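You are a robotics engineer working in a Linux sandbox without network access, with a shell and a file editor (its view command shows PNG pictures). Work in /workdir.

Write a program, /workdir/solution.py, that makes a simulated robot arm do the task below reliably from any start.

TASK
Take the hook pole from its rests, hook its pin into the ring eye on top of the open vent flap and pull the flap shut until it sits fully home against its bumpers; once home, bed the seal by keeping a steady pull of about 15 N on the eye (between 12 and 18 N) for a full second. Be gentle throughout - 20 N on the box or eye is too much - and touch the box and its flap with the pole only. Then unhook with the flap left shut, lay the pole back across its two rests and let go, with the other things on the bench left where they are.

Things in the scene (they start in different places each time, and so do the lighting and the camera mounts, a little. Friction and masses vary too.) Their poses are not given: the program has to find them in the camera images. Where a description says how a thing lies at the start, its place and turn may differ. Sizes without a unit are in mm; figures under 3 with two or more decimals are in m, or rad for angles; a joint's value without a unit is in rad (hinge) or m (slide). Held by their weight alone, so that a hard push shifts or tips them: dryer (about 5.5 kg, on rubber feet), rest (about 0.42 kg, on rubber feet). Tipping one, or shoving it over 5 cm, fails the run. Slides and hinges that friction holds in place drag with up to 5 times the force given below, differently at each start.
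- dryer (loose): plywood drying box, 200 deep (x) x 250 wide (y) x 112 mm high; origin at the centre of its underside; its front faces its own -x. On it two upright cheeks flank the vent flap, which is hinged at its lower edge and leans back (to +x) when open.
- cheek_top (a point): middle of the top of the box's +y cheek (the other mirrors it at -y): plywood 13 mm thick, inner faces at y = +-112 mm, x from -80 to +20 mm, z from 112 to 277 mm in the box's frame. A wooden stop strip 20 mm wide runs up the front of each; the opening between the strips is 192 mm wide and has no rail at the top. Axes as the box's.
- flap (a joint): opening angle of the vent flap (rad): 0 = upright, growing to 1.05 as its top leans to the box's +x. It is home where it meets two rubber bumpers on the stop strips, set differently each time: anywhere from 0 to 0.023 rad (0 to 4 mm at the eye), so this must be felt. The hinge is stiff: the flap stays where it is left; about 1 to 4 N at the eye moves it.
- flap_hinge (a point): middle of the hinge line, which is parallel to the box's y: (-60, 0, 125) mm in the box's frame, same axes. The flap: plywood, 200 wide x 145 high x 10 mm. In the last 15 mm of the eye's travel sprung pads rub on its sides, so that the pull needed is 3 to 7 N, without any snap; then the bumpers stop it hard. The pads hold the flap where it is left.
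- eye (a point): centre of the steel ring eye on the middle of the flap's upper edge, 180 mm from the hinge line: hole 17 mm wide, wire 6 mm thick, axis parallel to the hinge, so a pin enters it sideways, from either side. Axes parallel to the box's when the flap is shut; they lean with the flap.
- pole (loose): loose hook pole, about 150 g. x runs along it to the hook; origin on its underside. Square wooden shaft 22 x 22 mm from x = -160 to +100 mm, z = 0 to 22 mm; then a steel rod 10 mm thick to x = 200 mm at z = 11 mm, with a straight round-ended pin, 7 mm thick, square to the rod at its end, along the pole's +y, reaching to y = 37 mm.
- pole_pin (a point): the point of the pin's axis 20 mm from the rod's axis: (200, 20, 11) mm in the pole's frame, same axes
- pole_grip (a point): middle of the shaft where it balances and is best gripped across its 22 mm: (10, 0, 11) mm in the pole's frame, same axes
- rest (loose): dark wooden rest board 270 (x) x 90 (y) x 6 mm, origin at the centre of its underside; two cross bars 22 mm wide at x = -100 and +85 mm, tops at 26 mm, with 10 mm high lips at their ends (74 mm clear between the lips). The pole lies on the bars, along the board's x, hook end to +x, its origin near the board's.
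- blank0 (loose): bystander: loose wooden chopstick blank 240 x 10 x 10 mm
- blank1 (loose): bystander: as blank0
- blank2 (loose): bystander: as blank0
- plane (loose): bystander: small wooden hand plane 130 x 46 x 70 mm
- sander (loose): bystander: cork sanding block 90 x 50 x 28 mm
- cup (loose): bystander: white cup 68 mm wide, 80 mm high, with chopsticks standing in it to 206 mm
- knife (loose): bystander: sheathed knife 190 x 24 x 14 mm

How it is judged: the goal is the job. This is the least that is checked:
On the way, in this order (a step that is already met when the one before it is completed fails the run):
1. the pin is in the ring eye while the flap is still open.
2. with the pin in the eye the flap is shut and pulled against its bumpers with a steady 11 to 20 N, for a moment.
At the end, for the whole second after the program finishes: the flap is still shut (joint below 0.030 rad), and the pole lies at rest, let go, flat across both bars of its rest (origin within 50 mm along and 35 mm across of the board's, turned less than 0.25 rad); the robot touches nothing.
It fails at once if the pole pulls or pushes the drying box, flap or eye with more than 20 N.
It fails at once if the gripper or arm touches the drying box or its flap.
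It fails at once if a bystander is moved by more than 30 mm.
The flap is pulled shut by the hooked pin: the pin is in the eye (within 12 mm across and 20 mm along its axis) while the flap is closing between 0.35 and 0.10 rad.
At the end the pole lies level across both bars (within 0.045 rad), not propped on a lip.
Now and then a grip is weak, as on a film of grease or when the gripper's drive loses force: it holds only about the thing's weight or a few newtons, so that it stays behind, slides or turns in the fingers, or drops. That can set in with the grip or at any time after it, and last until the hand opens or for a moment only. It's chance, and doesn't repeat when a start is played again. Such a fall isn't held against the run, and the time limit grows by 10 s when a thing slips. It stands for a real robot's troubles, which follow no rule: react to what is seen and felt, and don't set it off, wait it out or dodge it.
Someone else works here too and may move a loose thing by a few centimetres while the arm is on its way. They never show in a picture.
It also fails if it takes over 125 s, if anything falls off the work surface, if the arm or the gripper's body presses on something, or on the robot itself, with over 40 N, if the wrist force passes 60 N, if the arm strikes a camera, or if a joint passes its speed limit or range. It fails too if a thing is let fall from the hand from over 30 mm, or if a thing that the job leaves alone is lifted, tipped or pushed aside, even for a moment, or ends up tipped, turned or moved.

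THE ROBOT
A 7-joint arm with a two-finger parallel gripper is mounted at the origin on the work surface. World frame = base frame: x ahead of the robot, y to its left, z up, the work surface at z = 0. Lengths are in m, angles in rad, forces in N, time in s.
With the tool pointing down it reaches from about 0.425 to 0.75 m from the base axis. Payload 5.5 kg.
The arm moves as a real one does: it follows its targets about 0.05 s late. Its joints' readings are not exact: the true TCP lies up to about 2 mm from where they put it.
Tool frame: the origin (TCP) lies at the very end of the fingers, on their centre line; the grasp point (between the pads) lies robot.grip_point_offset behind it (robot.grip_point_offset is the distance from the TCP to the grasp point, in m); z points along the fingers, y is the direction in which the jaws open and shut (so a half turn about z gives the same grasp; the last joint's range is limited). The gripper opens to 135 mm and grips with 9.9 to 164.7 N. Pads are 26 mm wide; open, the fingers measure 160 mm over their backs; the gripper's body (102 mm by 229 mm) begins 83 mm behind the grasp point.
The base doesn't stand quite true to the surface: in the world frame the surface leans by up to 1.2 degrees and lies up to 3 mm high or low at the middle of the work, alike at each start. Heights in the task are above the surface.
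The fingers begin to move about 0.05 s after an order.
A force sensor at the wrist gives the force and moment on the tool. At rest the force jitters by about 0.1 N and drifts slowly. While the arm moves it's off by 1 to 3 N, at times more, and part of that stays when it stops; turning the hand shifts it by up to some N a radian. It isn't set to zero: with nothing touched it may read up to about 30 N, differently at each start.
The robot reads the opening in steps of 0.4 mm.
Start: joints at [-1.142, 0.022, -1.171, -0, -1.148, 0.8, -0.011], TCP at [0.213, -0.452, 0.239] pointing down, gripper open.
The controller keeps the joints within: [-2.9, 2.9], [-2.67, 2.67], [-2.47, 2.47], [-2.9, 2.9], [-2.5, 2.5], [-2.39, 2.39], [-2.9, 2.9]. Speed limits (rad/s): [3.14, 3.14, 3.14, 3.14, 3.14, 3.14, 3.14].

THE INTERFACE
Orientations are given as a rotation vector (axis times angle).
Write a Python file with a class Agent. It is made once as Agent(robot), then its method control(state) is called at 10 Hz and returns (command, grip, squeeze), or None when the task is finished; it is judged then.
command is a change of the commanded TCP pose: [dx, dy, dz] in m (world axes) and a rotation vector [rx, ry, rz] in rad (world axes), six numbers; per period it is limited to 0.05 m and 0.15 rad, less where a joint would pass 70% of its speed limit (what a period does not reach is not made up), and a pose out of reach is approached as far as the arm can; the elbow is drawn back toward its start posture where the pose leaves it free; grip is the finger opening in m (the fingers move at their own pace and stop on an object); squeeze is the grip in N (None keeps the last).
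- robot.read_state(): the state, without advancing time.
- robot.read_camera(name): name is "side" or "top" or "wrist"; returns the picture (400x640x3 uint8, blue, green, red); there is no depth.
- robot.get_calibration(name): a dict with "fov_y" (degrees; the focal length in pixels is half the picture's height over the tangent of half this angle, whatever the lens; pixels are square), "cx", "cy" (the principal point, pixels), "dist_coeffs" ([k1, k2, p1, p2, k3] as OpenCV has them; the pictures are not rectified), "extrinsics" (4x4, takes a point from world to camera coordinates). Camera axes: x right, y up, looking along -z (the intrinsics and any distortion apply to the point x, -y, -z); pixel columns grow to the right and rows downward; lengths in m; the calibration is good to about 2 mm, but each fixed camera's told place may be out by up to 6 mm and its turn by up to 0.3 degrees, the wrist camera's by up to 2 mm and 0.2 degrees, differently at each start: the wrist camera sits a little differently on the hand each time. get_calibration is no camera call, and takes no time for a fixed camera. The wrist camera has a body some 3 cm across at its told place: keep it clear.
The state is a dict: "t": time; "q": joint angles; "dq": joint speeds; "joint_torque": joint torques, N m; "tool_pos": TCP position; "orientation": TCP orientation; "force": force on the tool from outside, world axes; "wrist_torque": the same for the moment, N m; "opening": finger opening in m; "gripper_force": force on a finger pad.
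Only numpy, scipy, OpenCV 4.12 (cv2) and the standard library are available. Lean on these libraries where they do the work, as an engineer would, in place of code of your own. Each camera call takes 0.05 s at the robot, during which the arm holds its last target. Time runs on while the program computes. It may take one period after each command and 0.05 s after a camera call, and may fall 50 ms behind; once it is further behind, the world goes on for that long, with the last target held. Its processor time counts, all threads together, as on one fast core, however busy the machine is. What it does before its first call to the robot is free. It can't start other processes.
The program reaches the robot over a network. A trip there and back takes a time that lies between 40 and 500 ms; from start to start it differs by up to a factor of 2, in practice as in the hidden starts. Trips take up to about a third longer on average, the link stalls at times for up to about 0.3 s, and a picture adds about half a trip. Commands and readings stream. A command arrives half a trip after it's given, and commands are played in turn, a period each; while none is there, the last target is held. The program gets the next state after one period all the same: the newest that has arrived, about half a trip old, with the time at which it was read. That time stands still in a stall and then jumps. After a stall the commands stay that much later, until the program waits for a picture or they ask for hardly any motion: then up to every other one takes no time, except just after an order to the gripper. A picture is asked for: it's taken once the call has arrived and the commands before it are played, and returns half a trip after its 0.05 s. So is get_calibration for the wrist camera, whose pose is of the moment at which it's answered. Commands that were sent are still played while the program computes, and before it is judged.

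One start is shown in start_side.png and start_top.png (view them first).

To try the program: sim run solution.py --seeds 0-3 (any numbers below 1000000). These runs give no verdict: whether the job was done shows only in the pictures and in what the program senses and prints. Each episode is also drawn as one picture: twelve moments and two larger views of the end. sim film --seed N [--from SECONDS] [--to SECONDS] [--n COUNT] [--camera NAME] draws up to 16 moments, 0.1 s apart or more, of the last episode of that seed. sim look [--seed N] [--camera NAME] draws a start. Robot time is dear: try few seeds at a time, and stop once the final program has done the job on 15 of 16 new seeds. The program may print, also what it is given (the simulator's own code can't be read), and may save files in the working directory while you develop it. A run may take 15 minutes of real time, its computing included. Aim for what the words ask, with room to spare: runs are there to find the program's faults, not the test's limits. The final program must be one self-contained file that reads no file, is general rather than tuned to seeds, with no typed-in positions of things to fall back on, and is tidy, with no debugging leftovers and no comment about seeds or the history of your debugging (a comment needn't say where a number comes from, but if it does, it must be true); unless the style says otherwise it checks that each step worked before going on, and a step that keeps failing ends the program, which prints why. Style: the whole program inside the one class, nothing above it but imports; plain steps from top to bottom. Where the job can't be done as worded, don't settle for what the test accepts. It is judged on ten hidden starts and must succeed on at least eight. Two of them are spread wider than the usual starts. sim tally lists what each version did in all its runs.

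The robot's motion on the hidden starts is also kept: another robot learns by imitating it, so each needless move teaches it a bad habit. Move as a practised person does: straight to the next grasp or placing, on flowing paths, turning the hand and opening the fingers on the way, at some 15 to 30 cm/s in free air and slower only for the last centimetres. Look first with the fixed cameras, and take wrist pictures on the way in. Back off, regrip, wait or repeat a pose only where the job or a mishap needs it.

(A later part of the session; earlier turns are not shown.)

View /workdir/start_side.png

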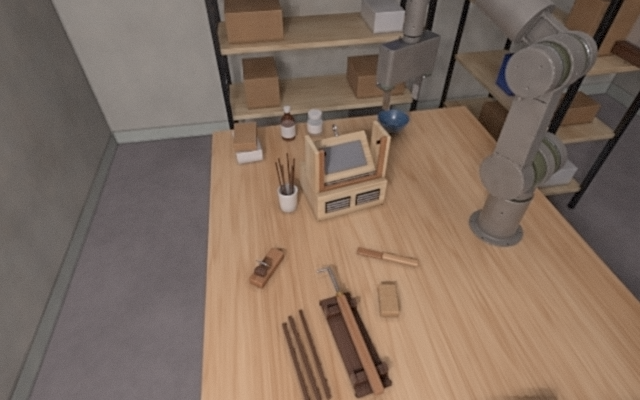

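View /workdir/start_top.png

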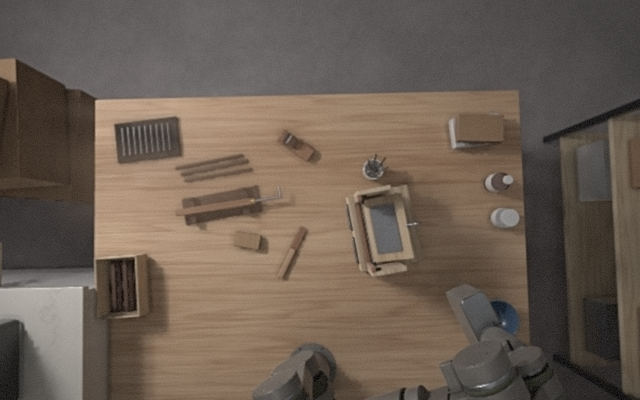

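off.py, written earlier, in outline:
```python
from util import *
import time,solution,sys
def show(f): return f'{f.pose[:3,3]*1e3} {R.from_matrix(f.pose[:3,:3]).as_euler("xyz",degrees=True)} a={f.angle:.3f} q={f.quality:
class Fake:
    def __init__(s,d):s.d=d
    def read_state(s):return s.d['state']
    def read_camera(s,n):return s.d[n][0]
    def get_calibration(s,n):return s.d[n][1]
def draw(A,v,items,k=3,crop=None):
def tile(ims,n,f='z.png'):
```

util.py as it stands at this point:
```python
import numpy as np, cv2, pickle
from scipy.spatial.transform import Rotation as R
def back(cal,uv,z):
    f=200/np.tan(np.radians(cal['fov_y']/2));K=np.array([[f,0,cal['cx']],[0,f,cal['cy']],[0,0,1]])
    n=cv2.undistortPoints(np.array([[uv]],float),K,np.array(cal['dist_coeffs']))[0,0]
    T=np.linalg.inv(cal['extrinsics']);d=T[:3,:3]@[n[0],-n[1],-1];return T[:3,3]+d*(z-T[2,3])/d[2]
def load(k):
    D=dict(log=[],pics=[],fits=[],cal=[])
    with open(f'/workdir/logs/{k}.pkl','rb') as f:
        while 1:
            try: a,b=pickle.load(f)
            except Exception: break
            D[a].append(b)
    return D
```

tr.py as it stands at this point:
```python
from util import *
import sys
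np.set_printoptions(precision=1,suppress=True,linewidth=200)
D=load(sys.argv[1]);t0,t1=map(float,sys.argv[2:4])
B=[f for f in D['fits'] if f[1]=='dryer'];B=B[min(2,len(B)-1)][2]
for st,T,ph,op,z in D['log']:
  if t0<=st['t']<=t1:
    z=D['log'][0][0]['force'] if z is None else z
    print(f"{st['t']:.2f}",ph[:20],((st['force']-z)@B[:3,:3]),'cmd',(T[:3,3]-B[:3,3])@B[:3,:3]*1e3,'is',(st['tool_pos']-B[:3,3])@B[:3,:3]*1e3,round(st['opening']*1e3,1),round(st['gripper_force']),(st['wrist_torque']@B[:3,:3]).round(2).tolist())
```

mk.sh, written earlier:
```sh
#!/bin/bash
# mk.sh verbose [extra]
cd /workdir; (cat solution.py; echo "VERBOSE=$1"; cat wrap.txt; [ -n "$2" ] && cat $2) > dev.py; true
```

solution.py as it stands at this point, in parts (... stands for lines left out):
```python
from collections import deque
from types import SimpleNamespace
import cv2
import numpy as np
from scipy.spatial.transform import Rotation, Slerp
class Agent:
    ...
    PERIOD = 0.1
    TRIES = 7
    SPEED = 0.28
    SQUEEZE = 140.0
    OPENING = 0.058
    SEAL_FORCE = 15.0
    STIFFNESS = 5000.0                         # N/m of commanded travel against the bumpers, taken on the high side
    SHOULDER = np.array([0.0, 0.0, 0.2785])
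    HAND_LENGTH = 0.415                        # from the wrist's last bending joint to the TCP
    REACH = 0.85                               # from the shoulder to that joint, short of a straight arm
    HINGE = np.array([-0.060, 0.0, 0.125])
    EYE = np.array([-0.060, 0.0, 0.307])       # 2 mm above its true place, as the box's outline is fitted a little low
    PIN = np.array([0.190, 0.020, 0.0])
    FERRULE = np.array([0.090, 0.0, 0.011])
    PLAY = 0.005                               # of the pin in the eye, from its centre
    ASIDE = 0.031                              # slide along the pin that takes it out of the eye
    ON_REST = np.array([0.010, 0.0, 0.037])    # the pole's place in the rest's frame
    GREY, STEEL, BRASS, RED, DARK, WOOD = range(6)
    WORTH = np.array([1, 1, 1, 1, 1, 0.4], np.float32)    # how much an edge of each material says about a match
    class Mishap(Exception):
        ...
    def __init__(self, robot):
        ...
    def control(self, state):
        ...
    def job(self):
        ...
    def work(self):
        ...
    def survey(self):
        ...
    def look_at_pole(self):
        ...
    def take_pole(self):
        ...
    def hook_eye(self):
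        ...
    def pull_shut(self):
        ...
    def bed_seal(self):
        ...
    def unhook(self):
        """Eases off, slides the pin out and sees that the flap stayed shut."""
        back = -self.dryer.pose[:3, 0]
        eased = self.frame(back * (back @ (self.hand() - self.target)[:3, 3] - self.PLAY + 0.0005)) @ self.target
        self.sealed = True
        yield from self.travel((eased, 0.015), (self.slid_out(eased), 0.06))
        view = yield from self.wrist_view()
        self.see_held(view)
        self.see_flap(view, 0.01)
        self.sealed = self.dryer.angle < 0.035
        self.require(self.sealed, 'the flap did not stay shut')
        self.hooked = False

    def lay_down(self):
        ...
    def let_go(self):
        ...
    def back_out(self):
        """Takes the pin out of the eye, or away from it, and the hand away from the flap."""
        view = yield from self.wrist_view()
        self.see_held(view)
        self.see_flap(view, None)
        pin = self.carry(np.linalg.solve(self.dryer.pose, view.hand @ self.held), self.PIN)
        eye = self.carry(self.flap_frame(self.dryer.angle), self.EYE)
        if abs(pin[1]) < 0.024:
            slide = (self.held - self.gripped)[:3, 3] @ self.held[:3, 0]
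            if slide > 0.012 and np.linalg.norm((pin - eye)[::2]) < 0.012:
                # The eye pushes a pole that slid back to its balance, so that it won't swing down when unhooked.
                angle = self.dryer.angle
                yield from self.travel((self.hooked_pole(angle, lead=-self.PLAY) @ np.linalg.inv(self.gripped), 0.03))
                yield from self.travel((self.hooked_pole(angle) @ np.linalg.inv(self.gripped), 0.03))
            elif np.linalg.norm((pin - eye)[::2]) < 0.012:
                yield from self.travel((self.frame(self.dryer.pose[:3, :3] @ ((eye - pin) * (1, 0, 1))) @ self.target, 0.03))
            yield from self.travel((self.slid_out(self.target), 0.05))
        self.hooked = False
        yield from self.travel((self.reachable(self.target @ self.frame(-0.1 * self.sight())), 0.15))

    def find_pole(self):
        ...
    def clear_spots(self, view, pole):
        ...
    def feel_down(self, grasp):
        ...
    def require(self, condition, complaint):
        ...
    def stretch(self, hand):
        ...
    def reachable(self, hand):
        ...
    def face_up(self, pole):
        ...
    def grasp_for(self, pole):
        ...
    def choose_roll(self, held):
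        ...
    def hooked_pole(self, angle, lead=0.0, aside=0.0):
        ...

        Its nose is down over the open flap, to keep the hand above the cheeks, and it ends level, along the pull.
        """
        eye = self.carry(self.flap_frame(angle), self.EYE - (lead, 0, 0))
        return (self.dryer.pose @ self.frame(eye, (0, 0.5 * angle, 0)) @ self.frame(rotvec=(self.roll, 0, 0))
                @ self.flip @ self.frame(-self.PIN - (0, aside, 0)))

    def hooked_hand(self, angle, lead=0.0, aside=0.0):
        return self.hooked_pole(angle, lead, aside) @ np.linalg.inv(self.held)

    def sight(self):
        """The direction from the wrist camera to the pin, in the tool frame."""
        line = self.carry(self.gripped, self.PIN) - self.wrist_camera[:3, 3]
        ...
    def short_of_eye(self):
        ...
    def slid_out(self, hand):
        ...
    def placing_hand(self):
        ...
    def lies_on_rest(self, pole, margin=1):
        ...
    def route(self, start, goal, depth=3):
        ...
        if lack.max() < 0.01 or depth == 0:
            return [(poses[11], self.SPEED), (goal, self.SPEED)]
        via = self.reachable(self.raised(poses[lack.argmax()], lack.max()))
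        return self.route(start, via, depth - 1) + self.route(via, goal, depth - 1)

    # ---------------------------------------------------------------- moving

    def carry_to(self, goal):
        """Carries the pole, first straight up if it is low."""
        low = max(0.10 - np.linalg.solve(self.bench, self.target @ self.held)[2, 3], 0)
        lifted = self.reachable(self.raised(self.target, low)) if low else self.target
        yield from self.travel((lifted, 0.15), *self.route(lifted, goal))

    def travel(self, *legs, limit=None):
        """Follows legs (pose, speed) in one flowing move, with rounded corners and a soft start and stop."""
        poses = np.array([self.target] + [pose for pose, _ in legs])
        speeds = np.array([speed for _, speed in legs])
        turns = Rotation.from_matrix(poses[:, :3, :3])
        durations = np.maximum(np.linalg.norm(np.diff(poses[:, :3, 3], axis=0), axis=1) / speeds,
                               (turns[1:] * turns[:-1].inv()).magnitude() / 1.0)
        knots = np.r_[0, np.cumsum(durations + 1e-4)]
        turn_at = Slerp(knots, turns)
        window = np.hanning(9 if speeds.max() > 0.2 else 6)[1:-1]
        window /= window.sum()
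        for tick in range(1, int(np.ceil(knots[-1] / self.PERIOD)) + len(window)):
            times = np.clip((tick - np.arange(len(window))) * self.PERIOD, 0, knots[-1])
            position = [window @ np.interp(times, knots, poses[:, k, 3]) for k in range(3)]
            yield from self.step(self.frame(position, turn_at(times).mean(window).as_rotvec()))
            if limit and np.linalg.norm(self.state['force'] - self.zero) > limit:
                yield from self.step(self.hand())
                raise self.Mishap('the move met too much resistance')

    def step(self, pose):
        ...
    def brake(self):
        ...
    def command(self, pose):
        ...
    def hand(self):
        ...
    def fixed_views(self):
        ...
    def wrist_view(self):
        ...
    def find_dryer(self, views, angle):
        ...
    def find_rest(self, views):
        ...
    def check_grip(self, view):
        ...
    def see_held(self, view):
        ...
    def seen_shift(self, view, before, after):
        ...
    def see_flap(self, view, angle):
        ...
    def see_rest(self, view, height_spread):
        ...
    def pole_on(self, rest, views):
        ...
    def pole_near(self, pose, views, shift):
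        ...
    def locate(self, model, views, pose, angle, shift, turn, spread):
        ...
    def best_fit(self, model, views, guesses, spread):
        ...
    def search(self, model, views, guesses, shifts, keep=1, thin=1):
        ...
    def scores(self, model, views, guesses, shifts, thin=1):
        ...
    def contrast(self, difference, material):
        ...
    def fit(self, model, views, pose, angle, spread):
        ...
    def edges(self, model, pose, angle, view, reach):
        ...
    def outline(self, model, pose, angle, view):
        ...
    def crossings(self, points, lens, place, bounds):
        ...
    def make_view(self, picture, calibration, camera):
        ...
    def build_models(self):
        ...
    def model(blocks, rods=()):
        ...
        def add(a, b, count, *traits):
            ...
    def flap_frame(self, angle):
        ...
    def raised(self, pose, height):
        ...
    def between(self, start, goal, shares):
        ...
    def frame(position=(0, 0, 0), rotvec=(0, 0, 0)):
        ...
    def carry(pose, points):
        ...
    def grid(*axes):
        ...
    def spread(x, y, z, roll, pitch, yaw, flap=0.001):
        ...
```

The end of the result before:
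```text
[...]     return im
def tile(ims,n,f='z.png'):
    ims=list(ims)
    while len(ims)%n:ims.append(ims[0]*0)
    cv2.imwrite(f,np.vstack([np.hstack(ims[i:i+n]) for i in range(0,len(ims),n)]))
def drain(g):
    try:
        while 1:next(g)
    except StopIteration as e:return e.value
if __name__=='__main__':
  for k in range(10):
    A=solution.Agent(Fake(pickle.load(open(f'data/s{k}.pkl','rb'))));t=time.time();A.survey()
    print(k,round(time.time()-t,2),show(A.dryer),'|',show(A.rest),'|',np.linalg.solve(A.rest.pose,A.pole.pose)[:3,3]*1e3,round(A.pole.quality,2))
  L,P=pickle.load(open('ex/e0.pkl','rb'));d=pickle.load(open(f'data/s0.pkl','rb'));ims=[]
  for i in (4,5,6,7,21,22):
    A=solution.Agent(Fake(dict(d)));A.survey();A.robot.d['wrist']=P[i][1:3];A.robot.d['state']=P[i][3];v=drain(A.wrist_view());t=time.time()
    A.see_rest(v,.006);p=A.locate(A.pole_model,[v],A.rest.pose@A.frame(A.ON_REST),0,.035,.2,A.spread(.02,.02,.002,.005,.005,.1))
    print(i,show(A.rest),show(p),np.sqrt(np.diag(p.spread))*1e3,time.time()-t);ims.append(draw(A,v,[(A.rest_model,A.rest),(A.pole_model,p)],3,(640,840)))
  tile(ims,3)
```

```bash
cd /workdir && cat > t7.py <<'E'
from off import *
for k in sys.argv[1:]:
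    D=load(k);L=D['log']
    F=[f for f in D['fits'] if f[1]=='dryer']
    if not F: continue
    B=F[-1][2]
    i=[j for j,l in enumerate(L) if l[2]=='unhook']
    if not i: continue
    i=i[-1];p0=L[i][1][:3,3];P=np.array([(l[0]['tool_pos']-p0)@B[:3,:3] for l in L[i+2:i+22]])*1e3
    f=max(np.linalg.norm(l[0]['force']-L[i+2][0]['force']) for l in L[i+2:i+18])
    j=np.argmax(P[:,1]>11)
    pf=[f for f in D['fits'] if f[1]=='pole'];rf=[f for f in D['fits'] if f[1]=='rest']
    print(k,'at y=11:',P[j] if P[j,1]>11 else None,'end',P[-1].round(),'F',round(f,1),'rest',(rf[0][2][:3,3]*1e3).round(),'d',((rf[1][2]-rf[0][2])[:3,3]*1e3).round(),'pole d',[round(np.linalg.norm((p[2]-pf[4][2])[:2,3])*1e3) for p in pf[:4]],'box',(B[:2,3]*1e3).round(),round(np.degrees(np.arctan2(B[1,0],B[0,0]))),((F[1][2]-F[0][2])[:3,3]*1e3).round())
E
python3 t7.py $(seq 2 31)
```

```text
2 at y=11: [-11.25  15.01   1.77] end [-170.  215. -144.] F 5.5 rest [534. 345.   5.] d [  5. -10.   1.] pole d [408, 328, 326, 1] box [ 621. -119.] -56 [ 4. -3. -3.]
3 at y=11: [-27.33  12.8   -0.34] end [-121.   65. -163.] F 1.8 rest [600. 151.   1.] d [-2.  7.  2.] pole d [245, 200, 205, 1] box [ 485. -207.] -105 [ 2.  7. -1.]
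4 at y=11: None end [-123. -258. -126.] F 4.1 rest [465. 363.   6.] d [1. 1. 1.] pole d [397, 319, 319, 3] box [ 549. -125.] -119 [ 2.  1. -1.]
5 at y=11: None end [-147.  -40. -160.] F 2.2 rest [504. 181.   3.] d [-0. -2.  2.] pole d [80, 4, 4, 5] box [ 555. -234.] -96 [1. 2. 1.]
7 at y=11: None end [-100.    3. -160.] F 3.9 rest [507. 143.   2.] d [0. 7. 2.] pole d [279, 252, 255, 1] box [ 490. -212.] -100 [3. 4. 2.]
8 at y=11: [-11.23  16.54   0.51] end [-113.  185. -115.] F 8.9 rest [567. 222.   2.] d [-3.  4.  2.] pole d [62, 7, 8, 2] box [ 473. -160.] -83 [ 2.  6. -3.]
9 at y=11: None end [-123.   -8. -157.] F 4.5 rest [504. 241.   3.] d [-11.  -2.   2.] pole d [279, 239, 235, 1] box [ 504. -146.] -97 [-4. -4.  2.]
10 at y=11: [-91.86  12.7  -10.16] end [-304.   42. -158.] F 2.8 rest [544. 278.   3.] d [-1.  1.  1.] pole d [473, 403, 401, 1] box [ 486. -286.] -97 [ 4. -1. -1.]
11 at y=11: None end [-144. -270. -144.] F 2.1 rest [457. 295.   5.] d [6. 3. 1.] pole d [430, 350, 356, 1] box [ 468. -221.] -129 [-2. 13.  1.]
13 at y=11: None end [-257.   -9. -159.] F 2.4 rest [583. 302.   3.] d [-8. -2.  4.] pole d [54, 65, 10, 4] box [ 537. -214.] -102 [ 1.  4. -2.]
16 at y=11: None end [-215.  -36. -160.] F 2.7 rest [454. 222.   4.] d [-2. -0.  3.] pole d [45, 78, 2, 2] box [ 418. -260.] -104 [ 1. -2.  0.]
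17 at y=11: None end [-213. -149. -158.] F 3.8 rest [502. 258.   4.] d [-0.  9.  3.] pole d [31, 56, 8, 12] box [ 465. -250.] -118 [-1. 12. -1.]
18 at y=11: None end [-199. -209. -108.] F 4.1 rest [510. 347.   5.] d [ 4. -7.  1.] pole d [57, 61, 10, 2] box [ 476. -255.] -125 [ 1.  5. -1.]
19 at y=11: None end [-184. -120. -158.] F 3.1 rest [427. 383.   7.] d [-2. -4.  1.] pole d [59, 77, 6, 5] box [463. -97.] -108 [-6. -2. -3.]
20 at y=11: [-101.32   14.16  -17.73] end [-164.   24. -158.] F 2.5 rest [524. 215.   3.] d [1. 8. 2.] pole d [46, 72, 7, 9] box [ 474. -200.] -101 [-2.  9.  1.]
21 at y=11: [-8.06 20.05 -0.18] end [ -72.  225. -122.] F 30.9 rest [587. 201.   2.] d [-8. -8.  2.] pole d [55, 70, 12, 4] box [ 448. -163.] -81 [ 1. -4. -2.]
22 at y=11: [-21.18  20.4    3.72] end [-173.  144. -137.] F 3.1 rest [472. 231.   4.] d [-2.  1.  1.] pole d [61, 73, 1, 10] box [ 554. -200.] -66 [ 2.  4. -3.]
23 at y=11: None end [-161.  -96. -158.] F 2.6 rest [556. 225.   3.] d [-3.  7.  2.] pole d [42, 26, 6, 9] box [ 546. -213.] -110 [ 3.  9. -1.]
24 at y=11: [-58.68  18.97  -3.81] end [-165.   56. -162.] F 2.9 rest [494. 160.   2.] d [ 7. -9.  1.] pole d [68, 80, 14, 17] box [ 529. -271.] -86 [ 2. -1. -5.]
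25 at y=11: [-32.41  18.46   2.47] end [-282.  149. -141.] F 2.2 rest [493. 225.   3.] d [7. 3. 2.] pole d [49, 17, 7, 5] box [ 426. -345.] -86 [9. 2. 0.]
26 at y=11: [-24.48  14.52   1.59] end [-217.  129. -158.] F 7.2 rest [581. 303.   3.] d [6. 2. 1.] pole d [50, 71, 6, 4] box [ 598. -175.] -78 [-0.  3. -1.]
27 at y=11: None end [-267. -229. -120.] F 10.0 rest [557. 358.   4.] d [-7.  5.  1.] pole d [37, 10, 8, 6] box [ 483. -273.] -126 [3. 5. 0.]
28 at y=11: [-43.31  13.65   0.21] end [-325.  104. -136.] F 2.6 rest [527. 422.   6.] d [ 4. -6.  1.] pole d [45, 22, 8, 3] box [ 456. -218.] -91 [ 2. -1. -1.]
29 at y=11: None end [-349.  -63. -142.] F 2.0 rest [534. 350.   5.] d [0. 3. 2.] pole d [27, 67, 2, 3] box [ 430. -291.] -110 [4. 1. 1.]
30 at y=11: [-30.71  11.05  -0.64] end [-147.   61. -157.] F 2.8 rest [599. 189.   1.] d [4. 5. 5.] pole d [37, 64, 7, 10] box [ 502. -200.] -103 [-2.  6. -3.]
31 at y=11: [-55.43  18.7   -1.12] end [-191.   67. -160.] F 3.0 rest [450. 195.   4.] d [-12.  -2.   2.] pole d [63, 75, 12, 13] box [ 459. -258.] -85 [ 3.  4. -4.]
```

```bash
cd /workdir && for k in 27 26; do t=$(python3 -c "
from util import *
L=load($k)['log'];print([l[0]['t'] for l in L if l[2]=='unhook'][-1])"); python3 tr.py $k $t $(python3 -c "print($t+3.2)"); echo; done; python3 tr.py 21 17.8 24
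```

```text
27.92 unhook [-0.3 -0.   0. ] cmd [-241.4  -48.5  290.2] is [-241.1  -39.9  291.7] 21.5 140 [-0.21, 1.13, -0.08]
28.02 lay_down [ 0.4 -0.9 -0.2] cmd [-242.2  -49.2  290.3] is [-241.2  -45.1  291.2] 21.5 140 [-0.25, 1.12, -0.1]
28.63 lay_down [ 0.2  0.2 -0.3] cmd [-245.6  -52.2  290.6] is [-241.   -48.5  290.7] 21.5 140 [-0.17, 1.12, -0.05]
28.71 lay_down [ 0.2  0.2 -0.3] cmd [-253.5  -59.   291.5] is [-241.   -48.5  290.6] 21.5 140 [-0.17, 1.12, -0.04]
28.79 lay_down [ 0.3  0.6 -0.1] cmd [-266.7  -70.4  292.9] is [-241.1  -48.6  290.6] 21.5 140 [-0.13, 1.11, -0.02]
28.93 lay_down [ 0.5  0.2 -1.7] cmd [-284.3  -85.6  294.3] is [-243.8  -50.4  290.2] 21.5 140 [-0.18, 1.22, -0.04]
29.03 lay_down [ 0.6  0.5 -0.4] cmd [-304.2 -102.8  294.2] is [-250.1  -55.1  291.3] 21.5 140 [-0.15, 1.08, -0.02]
29.11 lay_down [ 1.3  1.3 -0.2] cmd [-324.4 -120.2  291. ] is [-257.8  -61.8  292.2] 21.5 140 [-0.13, 1.01, -0.0]
29.23 lay_down [ 0.6  0.2 -0.9] cmd [-344.  -137.   283.8] is [-275.6  -77.3  293.8] 21.5 140 [-0.23, 1.05, -0.03]
29.32 lay_down [-0.8  0.2  0.3] cmd [-363.  -153.2  273.1] is [-294.7  -93.9  294.6] 21.5 140 [-0.31, 1.05, -0.04]
29.43 lay_down [0.2 1.2 0.2] cmd [-381.6 -169.1  260. ] is [-314.9 -111.3  293.4] 21.5 140 [-0.38, 1.04, -0.05]
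29.52 lay_down [-0.3  0.4  0.7] cmd [-400.1 -184.8  246.2] is [-332.8 -126.6  289.6] 21.5 140 [-0.46, 1.02, -0.07]
29.62 lay_down [1.1 0.7 0.4] cmd [-418.6 -200.5  232.2] is [-351.9 -142.8  281.5] 21.5 140 [-0.43, 0.9, -0.05]
29.72 lay_down [1.  0.5 0.7] cmd [-437.1 -216.2  218.2] is [-369.  -157.4  270.9] 21.5 140 [-0.55, 0.97, -0.07]
29.80 lay_down [ 0.5 -0.2 -0.1] cmd [-455.6 -231.9  204.2] is [-384.6 -170.8  259.7] 21.5 140 [-0.64, 1.01, -0.08]
29.88 lay_down [-6.2 -5.9 -5. ] cmd [-474.  -247.7  190.3] is [-399.4 -183.4  249.3] 21.5 140 [-1.38, 1.82, -0.13]
30.02 lay_down [0.8 0.9 0.1] cmd [-492.3 -263.2  176.4] is [-418.8 -200.6  237.3] 21.5 140 [-0.62, 0.86, -0.05]
30.11 lay_down [ 1.5 -1.   0.2] cmd [-509.4 -277.7  163.5] is [-433.2 -214.6  226.7] 21.5 140 [-0.78, 0.79, -0.14]
30.23 lay_down [-0.6 -0.3  0.4] cmd [-523.7 -289.9  152.7] is [-454.5 -233.2  210.7] 21.5 140 [-0.8, 0.83, -0.1]
30.33 lay_down [ 0.5 -0.4  0.4] cmd [-533.9 -298.5  145. ] is [-474.7 -250.   195.7] 21.5 140 [-0.86, 0.8, -0.08]
30.42 lay_down [-0.5  0.4 -0.6] cmd [-539.6 -303.4  140.6] is [-490.  -262.9  184.3] 21.5 140 [-0.92, 0.79, -0.08]
30.52 lay_down [ 0.5 -0.8 -0. ] cmd [-541.9 -305.4  138.9] is [-507.9 -278.6  169.4] 21.5 140 [-1.0, 0.77, -0.09]
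30.61 lay_down [-0.5 -1.5 -1.6] cmd [-542.4 -305.8  138.5] is [-519.2 -288.8  157.5] 21.5 140 [-1.12, 0.84, -0.08]
30.73 lay_down [-0.8 -1.3 -1.5] cmd [-542.4 -305.8  138.5] is [-532.  -299.5  145. ] 21.5 140 [-1.16, 0.82, -0.07]
30.82 lay_down [-0.8 -1.2 -1.3] cmd [-542.3 -305.7  136.1] is [-537.8 -303.6  140.9] 21.5 140 [-1.13, 0.78, -0.06]

24.22 unhook [-0.3 -0.3  0.2] cmd [-242.4  -52.   298.2] is [-239.4  -45.7  300. ] 21.5 140 [0.18, 0.91, -0.07]
24.31 lay_down [-0.2 -0.6  0.5] cmd [-243.3  -51.5  298.2] is [-239.9  -49.4  299.9] 21.5 140 [0.16, 0.9, -0.07]
24.89 lay_down [-0.   0.   0.4] cmd [-247.2  -49.2  298.3] is [-242.   -52.   298.8] 21.5 140 [0.21, 0.91, -0.03]
24.99 lay_down [ 0.2 -0.   0.3] cmd [-256.2  -43.9  298.5] is [-242.   -52.   298.8] 21.5 140 [0.22, 0.91, -0.02]
25.07 lay_down [ 0.2 -0.2  0.4] cmd [-271.3  -35.1  298.8] is [-242.1  -52.   298.8] 21.5 140 [0.22, 0.9, -0.03]
25.20 lay_down [ 0.1 -1.   0. ] cmd [-291.4  -23.3  298.6] is [-243.9  -50.5  298.8] 21.5 140 [0.16, 0.85, -0.06]
25.29 lay_down [ 1.  -1.2  0.5] cmd [-314.   -10.   296.7] is [-247.9  -48.9  299.1] 21.5 140 [0.11, 0.76, -0.11]
25.38 lay_down [ 1.5 -1.2  0.5] cmd [-336.4    3.2  291.3] is [-257.   -43.6  299.6] 21.5 140 [0.16, 0.76, -0.07]
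25.45 lay_down [ 1.1 -1.4 -0.8] cmd [-357.7   15.9  281.8] is [-266.9  -37.5  299.8] 21.5 140 [0.15, 0.82, -0.12]
25.59 lay_down [ 0.5 -1.   0.1] cmd [-377.8   27.9  268.3] is [-294.9  -20.8  299.6] 21.5 140 [0.31, 0.81, -0.03]
25.69 lay_down [-0.4  0.5  0.2] cmd [-396.2   39.1  251.7] is [-317.6   -7.3  297. ] 21.5 140 [0.37, 0.84, -0.04]
25.77 lay_down [0.  0.3 1.2] cmd [-412.7   49.1  232.6] is [-334.4    2.8  292.7] 21.5 140 [0.42, 0.87, -0.04]
25.82 lay_down [-0.6  0.7  0.6] cmd [-426.7   57.8  211.2] is [-345.3    9.3  288.5] 21.5 140 [0.45, 0.86, -0.04]
25.99 lay_down [-0.8 -0.6  0.2] cmd [-438.1   64.9  188.7] is [-380.7   30.6  266.3] 21.5 140 [0.49, 0.86, -0.04]
26.08 lay_down [-3.8  2.6 -5.2] cmd [-446.8   70.4  167.9] is [-395.2   39.2  251.7] 21.5 140 [0.93, 1.6, 0.03]
26.19 lay_down [ 1.3 -1.3  2.9] cmd [-452.7   74.2  151.8] is [-405.1   45.1  242.7] 21.5 140 [0.39, 0.54, -0.12]
26.28 lay_down [-0.6  0.1 -0.3] cmd [-456.1   76.4  142.1] is [-419.4   54.5  223.3] 21.5 140 [0.64, 0.9, -0.05]
26.38 lay_down [-0.  -0.5 -0.6] cmd [-457.6   77.4  137.8] is [-431.8   61.5  202.3] 21.5 140 [0.62, 0.87, -0.06]
26.47 lay_down [-0.5 -0.1 -0.1] cmd [-458.    77.6  136.8] is [-441.8   67.2  181.9] 21.5 140 [0.65, 0.88, -0.07]
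26.59 lay_down [-0.8  0.5 -0.2] cmd [-458.    77.6  136.8] is [-451.8   72.7  158.3] 21.5 140 [0.66, 0.88, -0.09]
26.66 lay_down [-1.   0.3 -1.6] cmd [-458.    77.6  136.8] is [-455.4   74.5  149.3] 21.5 140 [0.71, 0.95, -0.07]
26.78 lay_down [-1.1 -0.8 -0.5] cmd [-457.9   77.6  134.3] is [-459.5   76.3  140.2] 21.5 140 [0.66, 0.93, -0.11]

17.88 pull_shut [ 4.8 -0.8 -3.6] cmd [-220.3  -19.9  308.6] is [-180.9  -17.4  323.9] 21.5 140 [-0.04, 0.43, 0.17]
17.96 pull_shut [ 5.8 -0.6 -3.6] cmd [-226.1  -19.9  306.4] is [-188.4  -17.4  322.5] 21.5 140 [-0.01, 0.47, 0.19]
18.06 pull_shut [ 5.2 -0.1 -2.8] cmd [-230.3  -19.9  304.6] is [-197.2  -17.3  320.5] 21.5 140 [0.03, 0.44, 0.24]
18.15 pull_shut [ 5.8 -1.1 -2.6] cmd [-234.   -19.9  302.9] is [-205.3  -17.3  318.3] 21.5 140 [0.06, 0.42, 0.29]
18.27 pull_shut [ 5.1  0.1 -2.5] cmd [-237.5  -19.9  301.3] is [-215.7  -17.3  314.9] 21.5 140 [0.15, 0.41, 0.39]
18.38 pull_shut [ 5.3  0.8 -2.5] cmd [-240.5  -19.9  299.8] is [-222.8  -17.5  312.2] 21.5 140 [0.24, 0.37, 0.49]
18.46 pull_shut [ 5.1  0.6 -2. ] cmd [-242.1  -19.9  299. ] is [-227.5  -17.7  310.4] 21.5 140 [0.25, 0.35, 0.52]
18.57 pull_shut [ 5.7  0.7 -1.7] cmd [-242.6  -19.9  298.8] is [-232.   -18.   308.4] 21.5 140 [0.24, 0.27, 0.53]
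18.68 bed_seal [ 7.1  0.7 -1. ] cmd [-242.6  -19.9  298.8] is [-235.8  -18.3  306.7] 21.5 140 [0.33, -0.08, 0.62]
18.76 bed_seal [ 9.8  2.1 -2.3] cmd [-243.3  -19.9  298.7] is [-238.2  -18.4  305.4] 21.5 140 [0.47, -0.34, 0.82]
18.88 bed_seal [ 8.   1.1 -1.7] cmd [-243.8  -19.9  298.6] is [-241.2  -18.7  303.8] 21.5 140 [0.39, -0.12, 0.73]
18.97 bed_seal [ 7.3  1.  -1.5] cmd [-244.   -19.9  298.6] is [-242.6  -18.9  303.1] 21.5 140 [0.33, -0.01, 0.63]
19.06 bed_seal [ 7.7  0.9 -1.4] cmd [-244.1  -19.9  298.5] is [-243.   -18.9  302.8] 21.5 140 [0.3, -0.01, 0.61]
19.14 bed_seal [ 7.7  0.8 -1.2] cmd [-244.1  -19.9  298.5] is [-243.1  -18.9  302.8] 21.5 140 [0.29, -0.04, 0.59]
19.21 bed_seal [ 8.2  1.  -1.2] cmd [-244.1  -19.9  298.4] is [-243.3  -18.9  302.7] 21.5 140 [0.31, -0.25, 0.62]
19.37 bed_seal [ 7.9  0.8 -0.4] cmd [-244.1  -19.9  298.4] is [-243.8  -18.9  302.2] 21.5 140 [0.31, -0.34, 0.58]
19.47 bed_seal [ 7.6  1.  -0.2] cmd [-244.1  -19.9  298.4] is [-243.9  -18.9  302.1] 21.5 140 [0.3, -0.31, 0.57]
19.57 bed_seal [ 7.5  0.9 -0.2] cmd [-244.1  -19.9  298.4] is [-244.   -18.9  302.1] 21.5 140 [0.3, -0.31, 0.56]
19.68 bed_seal [ 7.7  0.8 -0.2] cmd [-244.6  -19.9  298.4] is [-244.   -18.9  302.1] 21.5 140 [0.3, -0.33, 0.57]
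19.74 bed_seal [ 7.7  1.1 -0.2] cmd [-245.1  -19.9  298.4] is [-244.   -18.9  302.1] 21.5 140 [0.3, -0.33, 0.57]
19.88 bed_seal [7.7 0.8 0. ] cmd [-245.4  -19.9  298.4] is [-244.   -18.9  302. ] 21.5 140 [0.31, -0.34, 0.57]
19.98 bed_seal [7.9 1.  0.1] cmd [-245.5  -19.9  298.4] is [-244.   -18.9  302. ] 21.5 140 [0.3, -0.39, 0.57]
20.07 bed_seal [8.4 1.  0.1] cmd [-245.5  -19.9  298.4] is [-244.1  -18.9  301.9] 21.5 140 [0.32, -0.52, 0.58]
20.14 bed_seal [8.  0.8 0.3] cmd [-245.5  -19.9  298.4] is [-244.3  -18.9  301.8] 21.5 140 [0.3, -0.52, 0.55]
20.27 bed_seal [8.  0.3 0.6] cmd [-245.5  -19.9  298.4] is [-244.7  -18.9  301.5] 21.5 140 [0.26, -0.6, 0.49]
20.35 bed_seal [ 7.6  0.7 -0.4] cmd [-245.6  -19.9  298.4] is [-244.7  -19.3  301.4] 21.5 140 [0.29, -0.32, 0.59]
20.48 bed_seal [ 8.1  0.5 -0.4] cmd [-245.6  -19.9  298.4] is [-244.8  -19.4  301.4] 21.5 140 [0.28, -0.38, 0.54]
20.57 bed_seal [ 8.2  0.5 -0.5] cmd [-245.9  -19.9  298.4] is [-244.8  -19.4  301.4] 21.5 140 [0.27, -0.39, 0.54]
20.67 bed_seal [ 8.1  0.7 -0.5] cmd [-246.3  -19.9  298.3] is [-244.8  -19.4  301.3] 21.5 140 [0.28, -0.38, 0.54]
20.74 bed_seal [ 8.2  0.6 -0.4] cmd [-246.7  -19.9  298.3] is [-244.8  -19.4  301.3] 21.5 140 [0.28, -0.39, 0.53]
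20.84 bed_seal [ 8.1  0.5 -0.3] cmd [-246.9  -19.9  298.3] is [-244.8  -19.4  301.3] 21.5 140 [0.28, -0.41, 0.53]
20.95 bed_seal [ 8.3  0.4 -0.1] cmd [-246.9  -19.9  298.3] is [-244.8  -19.4  301.3] 21.5 140 [0.28, -0.42, 0.53]
21.07 bed_seal [8.9 0.9 0. ] cmd [-246.9  -19.9  298.3] is [-244.9  -19.4  301.1] 21.5 140 [0.33, -0.67, 0.6]
21.15 bed_seal [11.1  1.2  0.1] cmd [-246.9  -19.9  298.3] is [-245.1  -19.4  300.9] 21.5 140 [0.39, -1.19, 0.63]
21.27 bed_seal [13.   1.4  0.4] cmd [-246.9  -19.9  298.3] is [-245.3  -19.4  300.7] 21.5 140 [0.43, -1.6, 0.65]
21.33 bed_seal [13.1  1.6  0.5] cmd [-246.9  -19.9  298.4] is [-245.4  -19.4  300.7] 21.5 140 [0.44, -1.67, 0.68]
21.43 bed_seal [13.1  1.3  0.3] cmd [-246.9  -19.9  298.4] is [-245.4  -19.4  300.6] 21.5 140 [0.44, -1.7, 0.68]
21.56 bed_seal [13.2  1.3  0.5] cmd [-246.9  -19.9  298.4] is [-245.4  -19.4  300.6] 21.5 140 [0.44, -1.71, 0.67]
21.64 bed_seal [13.   1.3  0.5] cmd [-247.1  -19.9  298.4] is [-245.4  -19.4  300.6] 21.5 140 [0.45, -1.7, 0.68]
21.76 bed_seal [13.1  1.4  0.5] cmd [-247.3  -19.9  298.4] is [-245.4  -19.4  300.6] 21.5 140 [0.44, -1.72, 0.68]
21.87 bed_seal [13.1  1.3  0.4] cmd [-247.3  -19.9  298.4] is [-245.4  -19.4  300.6] 21.5 140 [0.44, -1.72, 0.68]
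21.97 bed_seal [13.1  1.4  0.6] cmd [-247.3  -19.9  298.5] is [-245.4  -19.3  300.6] 21.5 140 [0.45, -1.73, 0.68]
22.07 bed_seal [13.1  1.3  0.6] cmd [-247.4  -19.9  298.5] is [-245.4  -19.4  300.6] 21.5 140 [0.44, -1.74, 0.67]
22.15 bed_seal [12.7  1.5  0.4] cmd [-247.4  -19.9  298.5] is [-245.3  -19.5  300.5] 21.5 140 [0.54, -1.56, 0.86]
22.25 bed_seal [12.7  1.6 -0.3] cmd [-247.4  -19.9  298.5] is [-245.3  -19.8  300.5] 21.5 140 [0.51, -1.53, 0.79]
22.38 bed_seal [13.6  1.7 -0.3] cmd [-247.4  -19.9  298.5] is [-245.4  -19.9  300.5] 21.5 140 [0.52, -1.68, 0.83]
22.46 bed_seal [13.8  1.8 -0.2] cmd [-247.4  -19.9  298.5] is [-245.4  -19.9  300.4] 21.5 140 [0.54, -1.71, 0.83]
22.54 bed_seal [13.9  1.8 -0.3] cmd [-247.4  -19.9  298.5] is [-245.5  -19.9  300.4] 21.5 140 [0.53, -1.72, 0.84]
22.66 bed_seal [14.1  1.7 -0.2] cmd [-247.5  -19.9  298.5] is [-245.5  -19.9  300.4] 21.5 140 [0.55, -1.77, 0.85]
22.76 bed_seal [13.9  1.7 -0.2] cmd [-247.6  -19.9  298.4] is [-245.5  -19.9  300.4] 21.5 140 [0.54, -1.77, 0.85]
22.86 bed_seal [14.   1.7 -0.2] cmd [-247.6  -19.9  298.4] is [-245.5  -19.9  300.4] 21.5 140 [0.55, -1.78, 0.85]
22.98 bed_seal [13.9  1.6 -0.2] cmd [-247.6  -19.9  298.4] is [-245.5  -19.9  300.4] 21.5 140 [0.55, -1.78, 0.85]
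23.07 bed_seal [14.1  1.8 -0. ] cmd [-247.7  -19.9  298.4] is [-245.5  -19.9  300.4] 21.5 140 [0.55, -1.78, 0.85]
23.17 bed_seal [14.1  1.7 -0.1] cmd [-247.7  -19.9  298.4] is [-245.5  -19.9  300.4] 21.5 140 [0.55, -1.79, 0.84]
23.23 bed_seal [14.   1.6 -0.1] cmd [-247.7  -19.9  298.4] is [-245.5  -19.9  300.3] 21.5 140 [0.54, -1.8, 0.85]
23.35 bed_seal [14.  2.  0.] cmd [-247.7  -19.9  298.4] is [-245.5  -19.9  300.3] 21.5 140 [0.61, -1.79, 0.93]
23.41 bed_seal [14.   2.  -0.1] cmd [-247.7  -19.9  298.4] is [-245.5  -19.9  300.3] 21.5 140 [0.61, -1.8, 0.94]
23.52 bed_seal [13.9  2.1 -0. ] cmd [-247.7  -19.9  298.4] is [-245.5  -19.9  300.3] 21.5 140 [0.61, -1.82, 0.93]
23.61 unhook [13.9  2.1  0.1] cmd [-247.5  -19.9  298.4] is [-245.5  -19.9  300.3] 21.5 140 [0.61, -1.82, 0.94]
23.77 unhook [13.9  2.   0.1] cmd [-246.8  -19.9  298.4] is [-245.5  -19.9  300.2] 21.5 140 [0.6, -1.82, 0.94]
23.88 unhook [13.8  2.1  0. ] cmd [-245.5  -19.9  298.4] is [-245.5  -19.9  300.2] 21.5 140 [0.61, -1.83, 0.93]
23.96 unhook [13.8  1.9  0.2] cmd [-244.   -19.9  298.4] is [-245.5  -19.9  300.2] 21.5 140 [0.61, -1.83, 0.94]
```

```bash
cd /workdir && python3 - <<'E'
s=open('solution.py').read()
old=s[s.index('    def carry_to(self, goal):'):s.index('    def travel(self')]
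new='''    def carry_to(self, goal):
        """Carries the pole: first straight up if it is low, or straight back if its pin is beside the eye."""
        pole = self.target @ self.held
        away = (0, 0, max(0.10 - np.linalg.solve(self.bench, pole)[2, 3], 0))
        if np.linalg.norm(self.pin_from_eye(pole)) < 0.06:
            away = self.dryer.pose[:3, :3] @ (-0.06, 0, 0.01)
        clear = self.reachable(self.frame(away) @ self.target) if np.any(away) else self.target
        yield from self.travel((clear, 0.15), *self.route(clear, goal))

'''
s=s.replace(old,new)
s=s.replace('''    def hooked_hand(self,''','''    def pin_from_eye(self, pole):
        """From the eye to the pin, in the box's axes."""
        eye = self.carry(self.flap_frame(self.dryer.angle), self.EYE)
        return self.carry(np.linalg.solve(self.dryer.pose, pole), self.PIN) - eye

    def hooked_hand(self,''')
s=s.replace('''        self.require(self.sealed, 'the flap did not stay shut')
''','''        self.require(self.sealed, 'the flap did not stay shut')
        self.require(abs(self.pin_from_eye(view.hand @ self.held)[1]) > 0.023, 'the pin did not leave the eye')
''')
old=s[s.index("        pin = self.carry(np.linalg.solve(self.dryer.pose, view.hand @ self.held), self.PIN)\n"):s.index("        self.hooked = False\n        yield from self.travel((self.reachable(self.target @")]
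new='''        gap = self.pin_from_eye(view.hand @ self.held)
        if abs(gap[1]) < 0.024:
            slide = (self.held - self.gripped)[:3, 3] @ self.held[:3, 0]
            if slide > 0.012 and np.linalg.norm(gap[::2]) < 0.012:
                # The eye pushes a pole that slid back to its balance, so that it won't swing down when unhooked.
                for lead in (-self.PLAY, 0):
                    yield from self.travel((self.hooked_pole(self.dryer.angle, lead) @ np.linalg.inv(self.gripped), 0.03))
            elif np.linalg.norm(gap[::2]) < 0.012:
                yield from self.travel((self.frame(self.dryer.pose[:3, :3] @ (gap * (-1, 0, -1))) @ self.target, 0.03))
            yield from self.travel((self.slid_out(self.target), 0.05))
'''
s=s.replace(old,new)
open('solution.py','w').write(s)
E
cat > inj.txt <<'E'
_Log=Agent
class Agent(_Log):
    def control(s,state):
        real=state['gripper_force']
        if getattr(s,'left',0)>0 or getattr(s,'tail',0)>0:
            s.tail=8 if s.left>0 else s.tail-1
            if SPOOF and s.held is not None: state=dict(state,gripper_force=s.squeeze)
            if VERBOSE and s.left%5==0: print('  real',round(state['t'],1),round(real,1),round(state['opening']*1e3,1))
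        out=super().control(state)
        if out is None: return None
        s.cnt=getattr(s,'cnt',{});s.cnt[s.phase]=s.cnt.get(s.phase,0)+1
        if s.phase==PHASE and s.cnt[s.phase]==COUNT: s.left=LEN; print('INJECT',round(state['t'],1))
        if getattr(s,'left',0)>0:
            s.left-=1
            if out[1]>0: s.left=0
            else: return out[0],GAP,out[2]
        return out
E
cat > inj.sh <<'E'
# inj phase count seed verbose len gap spoof
inj () { (cat inj.txt; echo "PHASE,COUNT,LEN,GAP,SPOOF='$1',$2,$5,$6,$7") > inj2.txt; ./mk.sh $4 inj2.txt; cp dev.py dev_inj.py; sim run dev_inj.py --seeds $3 | grep -v "printed"; }
E
for k in $(seq 2 31); do python3 - <<E
from util import *
L=load($k)['log']
g=[l[0]['t'] for l in L if l[3]==0][:1]
G=[(round(l[0]['t']-g[0],1),round(l[0]['gripper_force']),l[2]) for l in L if l[3]==0 and .018<l[0]['opening']<.023 and 13<abs(l[0]['gripper_force']-0)<120 and l[2]!='take_pole']
if G: print($k,G[0],G[-1],len(G))
E
done
. ./inj.sh; inj hook_eye 16 12 1 3 0.035 0
```

```text
5 (3.3, 30, 'lay_down') (6.4, 29, 'lay_down') 25
8 (1.7, 44, 'hook_eye') (11.2, 79, 'hook_eye') 3
14 (8.6, 37, 'pull_shut') (8.6, 37, 'pull_shut') 1
28 (2.1, 34, 'hook_eye') (11.7, 14, 'hook_eye') 39
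seed 12: ran (53.3 s, 2.14 s of it while the program computed)
  peaks (forces smoothed over 0.04 s; joint_speed as a share of its limit): {'wrist_N': 16.47, 'joint_speed': 0.29}
    log 32
      0.1 dryer [486.9 -87.2   2. ] [ -0.82   0.75 -95.73] a=0.633 q=0.68 eye=[ 485.7 -138.6  273. ]
      0.1 rest [554.4 318.9   3.9] [  0.55  -0.98 103.95] a=0.000 q=0.68
      0.1 pole [529.8 345.   41.6] [  0.6   -0.95 101.32] a=0.000 q=0.29
      0.1 pole [515.4 363.7  42. ] [  0.56  -0.97 103.93] a=0.000 q=0.45
      0.1 pole [556.3 325.5  40.9] [ -0.57   0.96 -77.08] a=0.000 q=0.51
      0.1 pole [552.4 319.4  41. ] [ -0.57   0.96 -76.94] a=0.000 q=0.57
    0.1 look_at_pole
      6.5 rest [551.6 315.4   6.1] [ -0.53   0.98 -74.89] a=0.000 q=0.64
      6.5 pole [552.5 320.6  44.2] [ -0.53   0.81 -77.07] a=0.000 q=0.75
    5.9 take_pole
    8.4 hook_eye
    At 9.4 s: the gripper lost its force.
    9.4 brake
    9.7 lay_down
      11.2 pole [554.3 305.  154.6] [ -0.4    0.9  -75.22] a=0.000 q=0.74 dpin=[-0.2 -1.8  1.2] dgrip=[-0.3 -0.7  0.7]
      11.2 pole [554.  301.  144.7] [ -0.4   -1.09 -74.91] a=0.000 q=0.74 dpin=[ 3.5 -2.1 -2. ] dgrip=[ 3.6 -1.9 -9.2]
      11.2 rest [550.8 315.2   6.2] [ -0.54   0.97 -75.38] a=0.000 q=0.47
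    12.5 lay_down/let_go
    13.9 lay_down
      14.4 rest [551.1 315.1   6.3] [ -0.54   0.96 -75.34] a=0.000 q=0.57
      14.4 pole [553.5 304.9  44.5] [ -0.51   0.78 -75.65] a=0.000 q=0.74
    14.0 take_pole
    16.3 hook_eye
    INJECT 16.7
      real 17.1 140.0 21.5
      real 17.2 0.0 30.9
      real 17.3 0.0 34.7
      real 17.4 0.0 35.1
      real 17.5 0.0 21.1
    At 17.5 s: the gripper lost its force.
    17.5 brake
      real 17.6 0.0 9.8
      real 17.7 0.0 0.8
      real 17.8 0.0 0.4
    17.8 lay_down
    At 17.9 s: the pole slipped out of the fingers.
    17.9 find_pole
      22.1 pole [554.  310.4  53.7] [ -0.51   1.97 -75.59] a=0.000 q=0.53
      22.1 pole [554.2 311.6  56.7] [179.49   1.6  -75.54] a=0.000 q=0.48
      22.1 pole [594.3  -6.   29.5] [  -1.03    4.81 -173.11] a=0.000 q=0.28
      22.1 pole [554.1 310.7  55.1] [ -0.28   3.67 -75.91] a=0.000 q=0.55
      22.1 pole [534.  303.3  59.5] [179.46   2.98 -67.34] a=0.000 q=0.34
    22.1 look_at_pole
      27.7 pole [550.9 306.1  39.5] [  0.23  -0.79 -75.32] a=0.000 q=0.81
      29.4 pole [550.6 306.   40.6] [  0.52  -0.38 -75.46] a=0.000 q=0.82
    28.9 take_pole
    30.9 hook_eye
      34.1 pole [457.9  88.1 421.1] [ -0.9   19.04 -95.66] a=0.000 q=0.62 dpin=[-0.4  1.   0.6] dgrip=[-0.3 -0.4  1.2]
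      34.1 pole [457.4  87.7 417.5] [ -0.79  18.54 -95.57] a=0.000 q=0.62 dpin=[ 1.2  0.9 -0.9] dgrip=[ 1.4 -0.8 -2. ]
      34.1 dryer [484.3 -88.1  -0.2] [ -0.82   0.76 -95.84] a=0.667 q=0.68 eye=[ 482.4 -144.3  267.1]
      35.7 pole [451.1  38.2 333.1] [ -0.63  20.   -96.07] a=0.000 q=0.64 dpin=[-0.5  1.3  0.6] dgrip=[-0.4 -0.3  1.2]
      35.7 pole [450.6  37.9 330. ] [ -0.67  19.53 -95.97] a=0.000 q=0.64 dpin=[ 0.8  1.2 -0.7] dgrip=[ 1.  -0.7 -1.6]
      35.7 dryer [484.1 -88.2   0.5] [ -0.82   0.84 -95.88] a=0.665 q=0.65 eye=[ 482.2 -144.5  267.9]
    37.1 pull_shut
      38.3 pole [483.   48.5 337.1] [ -0.96  18.38 -96.15] a=0.000 q=0.60 dpin=[-0.5  1.3  0.3] dgrip=[-0.3 -0.3  0.9]
      38.3 pole [482.   33.  338.9] [ -1.36  24.16 -96.91] a=0.000 q=0.60 dpin=[ 12.8   0.  -12.4] dgrip=[13.8  0.4  7.5]
      38.3 dryer [484.2 -87.9   1.3] [ -0.84   0.79 -95.81] a=0.620 q=0.66 eye=[ 483.2 -137.5  273.7]
    40.2 bed_seal
    44.1 unhook
      45.9 pole [463.1 162.8 315.1] [ -0.86   1.54 -95.89] a=0.000 q=0.63 dpin=[-0.6  1.1  1. ] dgrip=[-0.4 -0.2  1.8]
      45.9 pole [463.3 163.  315.8] [ -0.89   1.69 -95.91] a=0.000 q=0.63 dpin=[-0.9  1.1  1.3] dgrip=[-0.7 -0.1  2.6]
      45.9 dryer [484.5 -88.2   1.6] [ -0.91   0.76 -95.83] a=0.005 q=0.72 eye=[495.  -34.  309.3]
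    45.5 lay_down
      48.5 pole [555.5 304.7 154.8] [ -0.49   1.14 -75.42] a=0.000 q=0.74 dpin=[0.  0.7 0.4] dgrip=[-0.   1.   0.8]
      48.5 pole [555.4 302.3 149.9] [ -0.42   0.37 -75.27] a=0.000 q=0.75 dpin=[ 2.4  0.5 -1.8] dgrip=[ 2.4  0.3 -4. ]
      48.5 rest [550.2 315.1   6.5] [ -0.54   0.96 -75.25] a=0.000 q=0.49
    49.9 lay_down/let_go
    51.3 lay_down
      51.8 rest [550.6 315.6   6.6] [ -0.54   0.95 -75.2 ] a=0.000 q=0.55
      51.8 pole [554.5 307.9  44.6] [ -0.49   0.8  -75.1 ] a=0.000 q=0.77
    Done: the flap is shut, its seal is bedded and the pole is back on its rest.
    51.4 
    SUM roll 0 lag 4 hookF 2.3 pullF 5.0 sealF 14.8 held 2.1s sealT 3.9 arcF [[ 6.3  0.5 -1.4]] tare [ 0.3  0.  -0.2] flap [0.633, 0.667, 0.665, 0.62, 0.005] minq {'dryer': 0.65, 'rest': 0.47, 'pole': 0.28}
    WEAK (9.1, 83) (12.4, 49) 29
seed 12 drawn, picture: /workdir/pics/film_45_12.png
1 run
```

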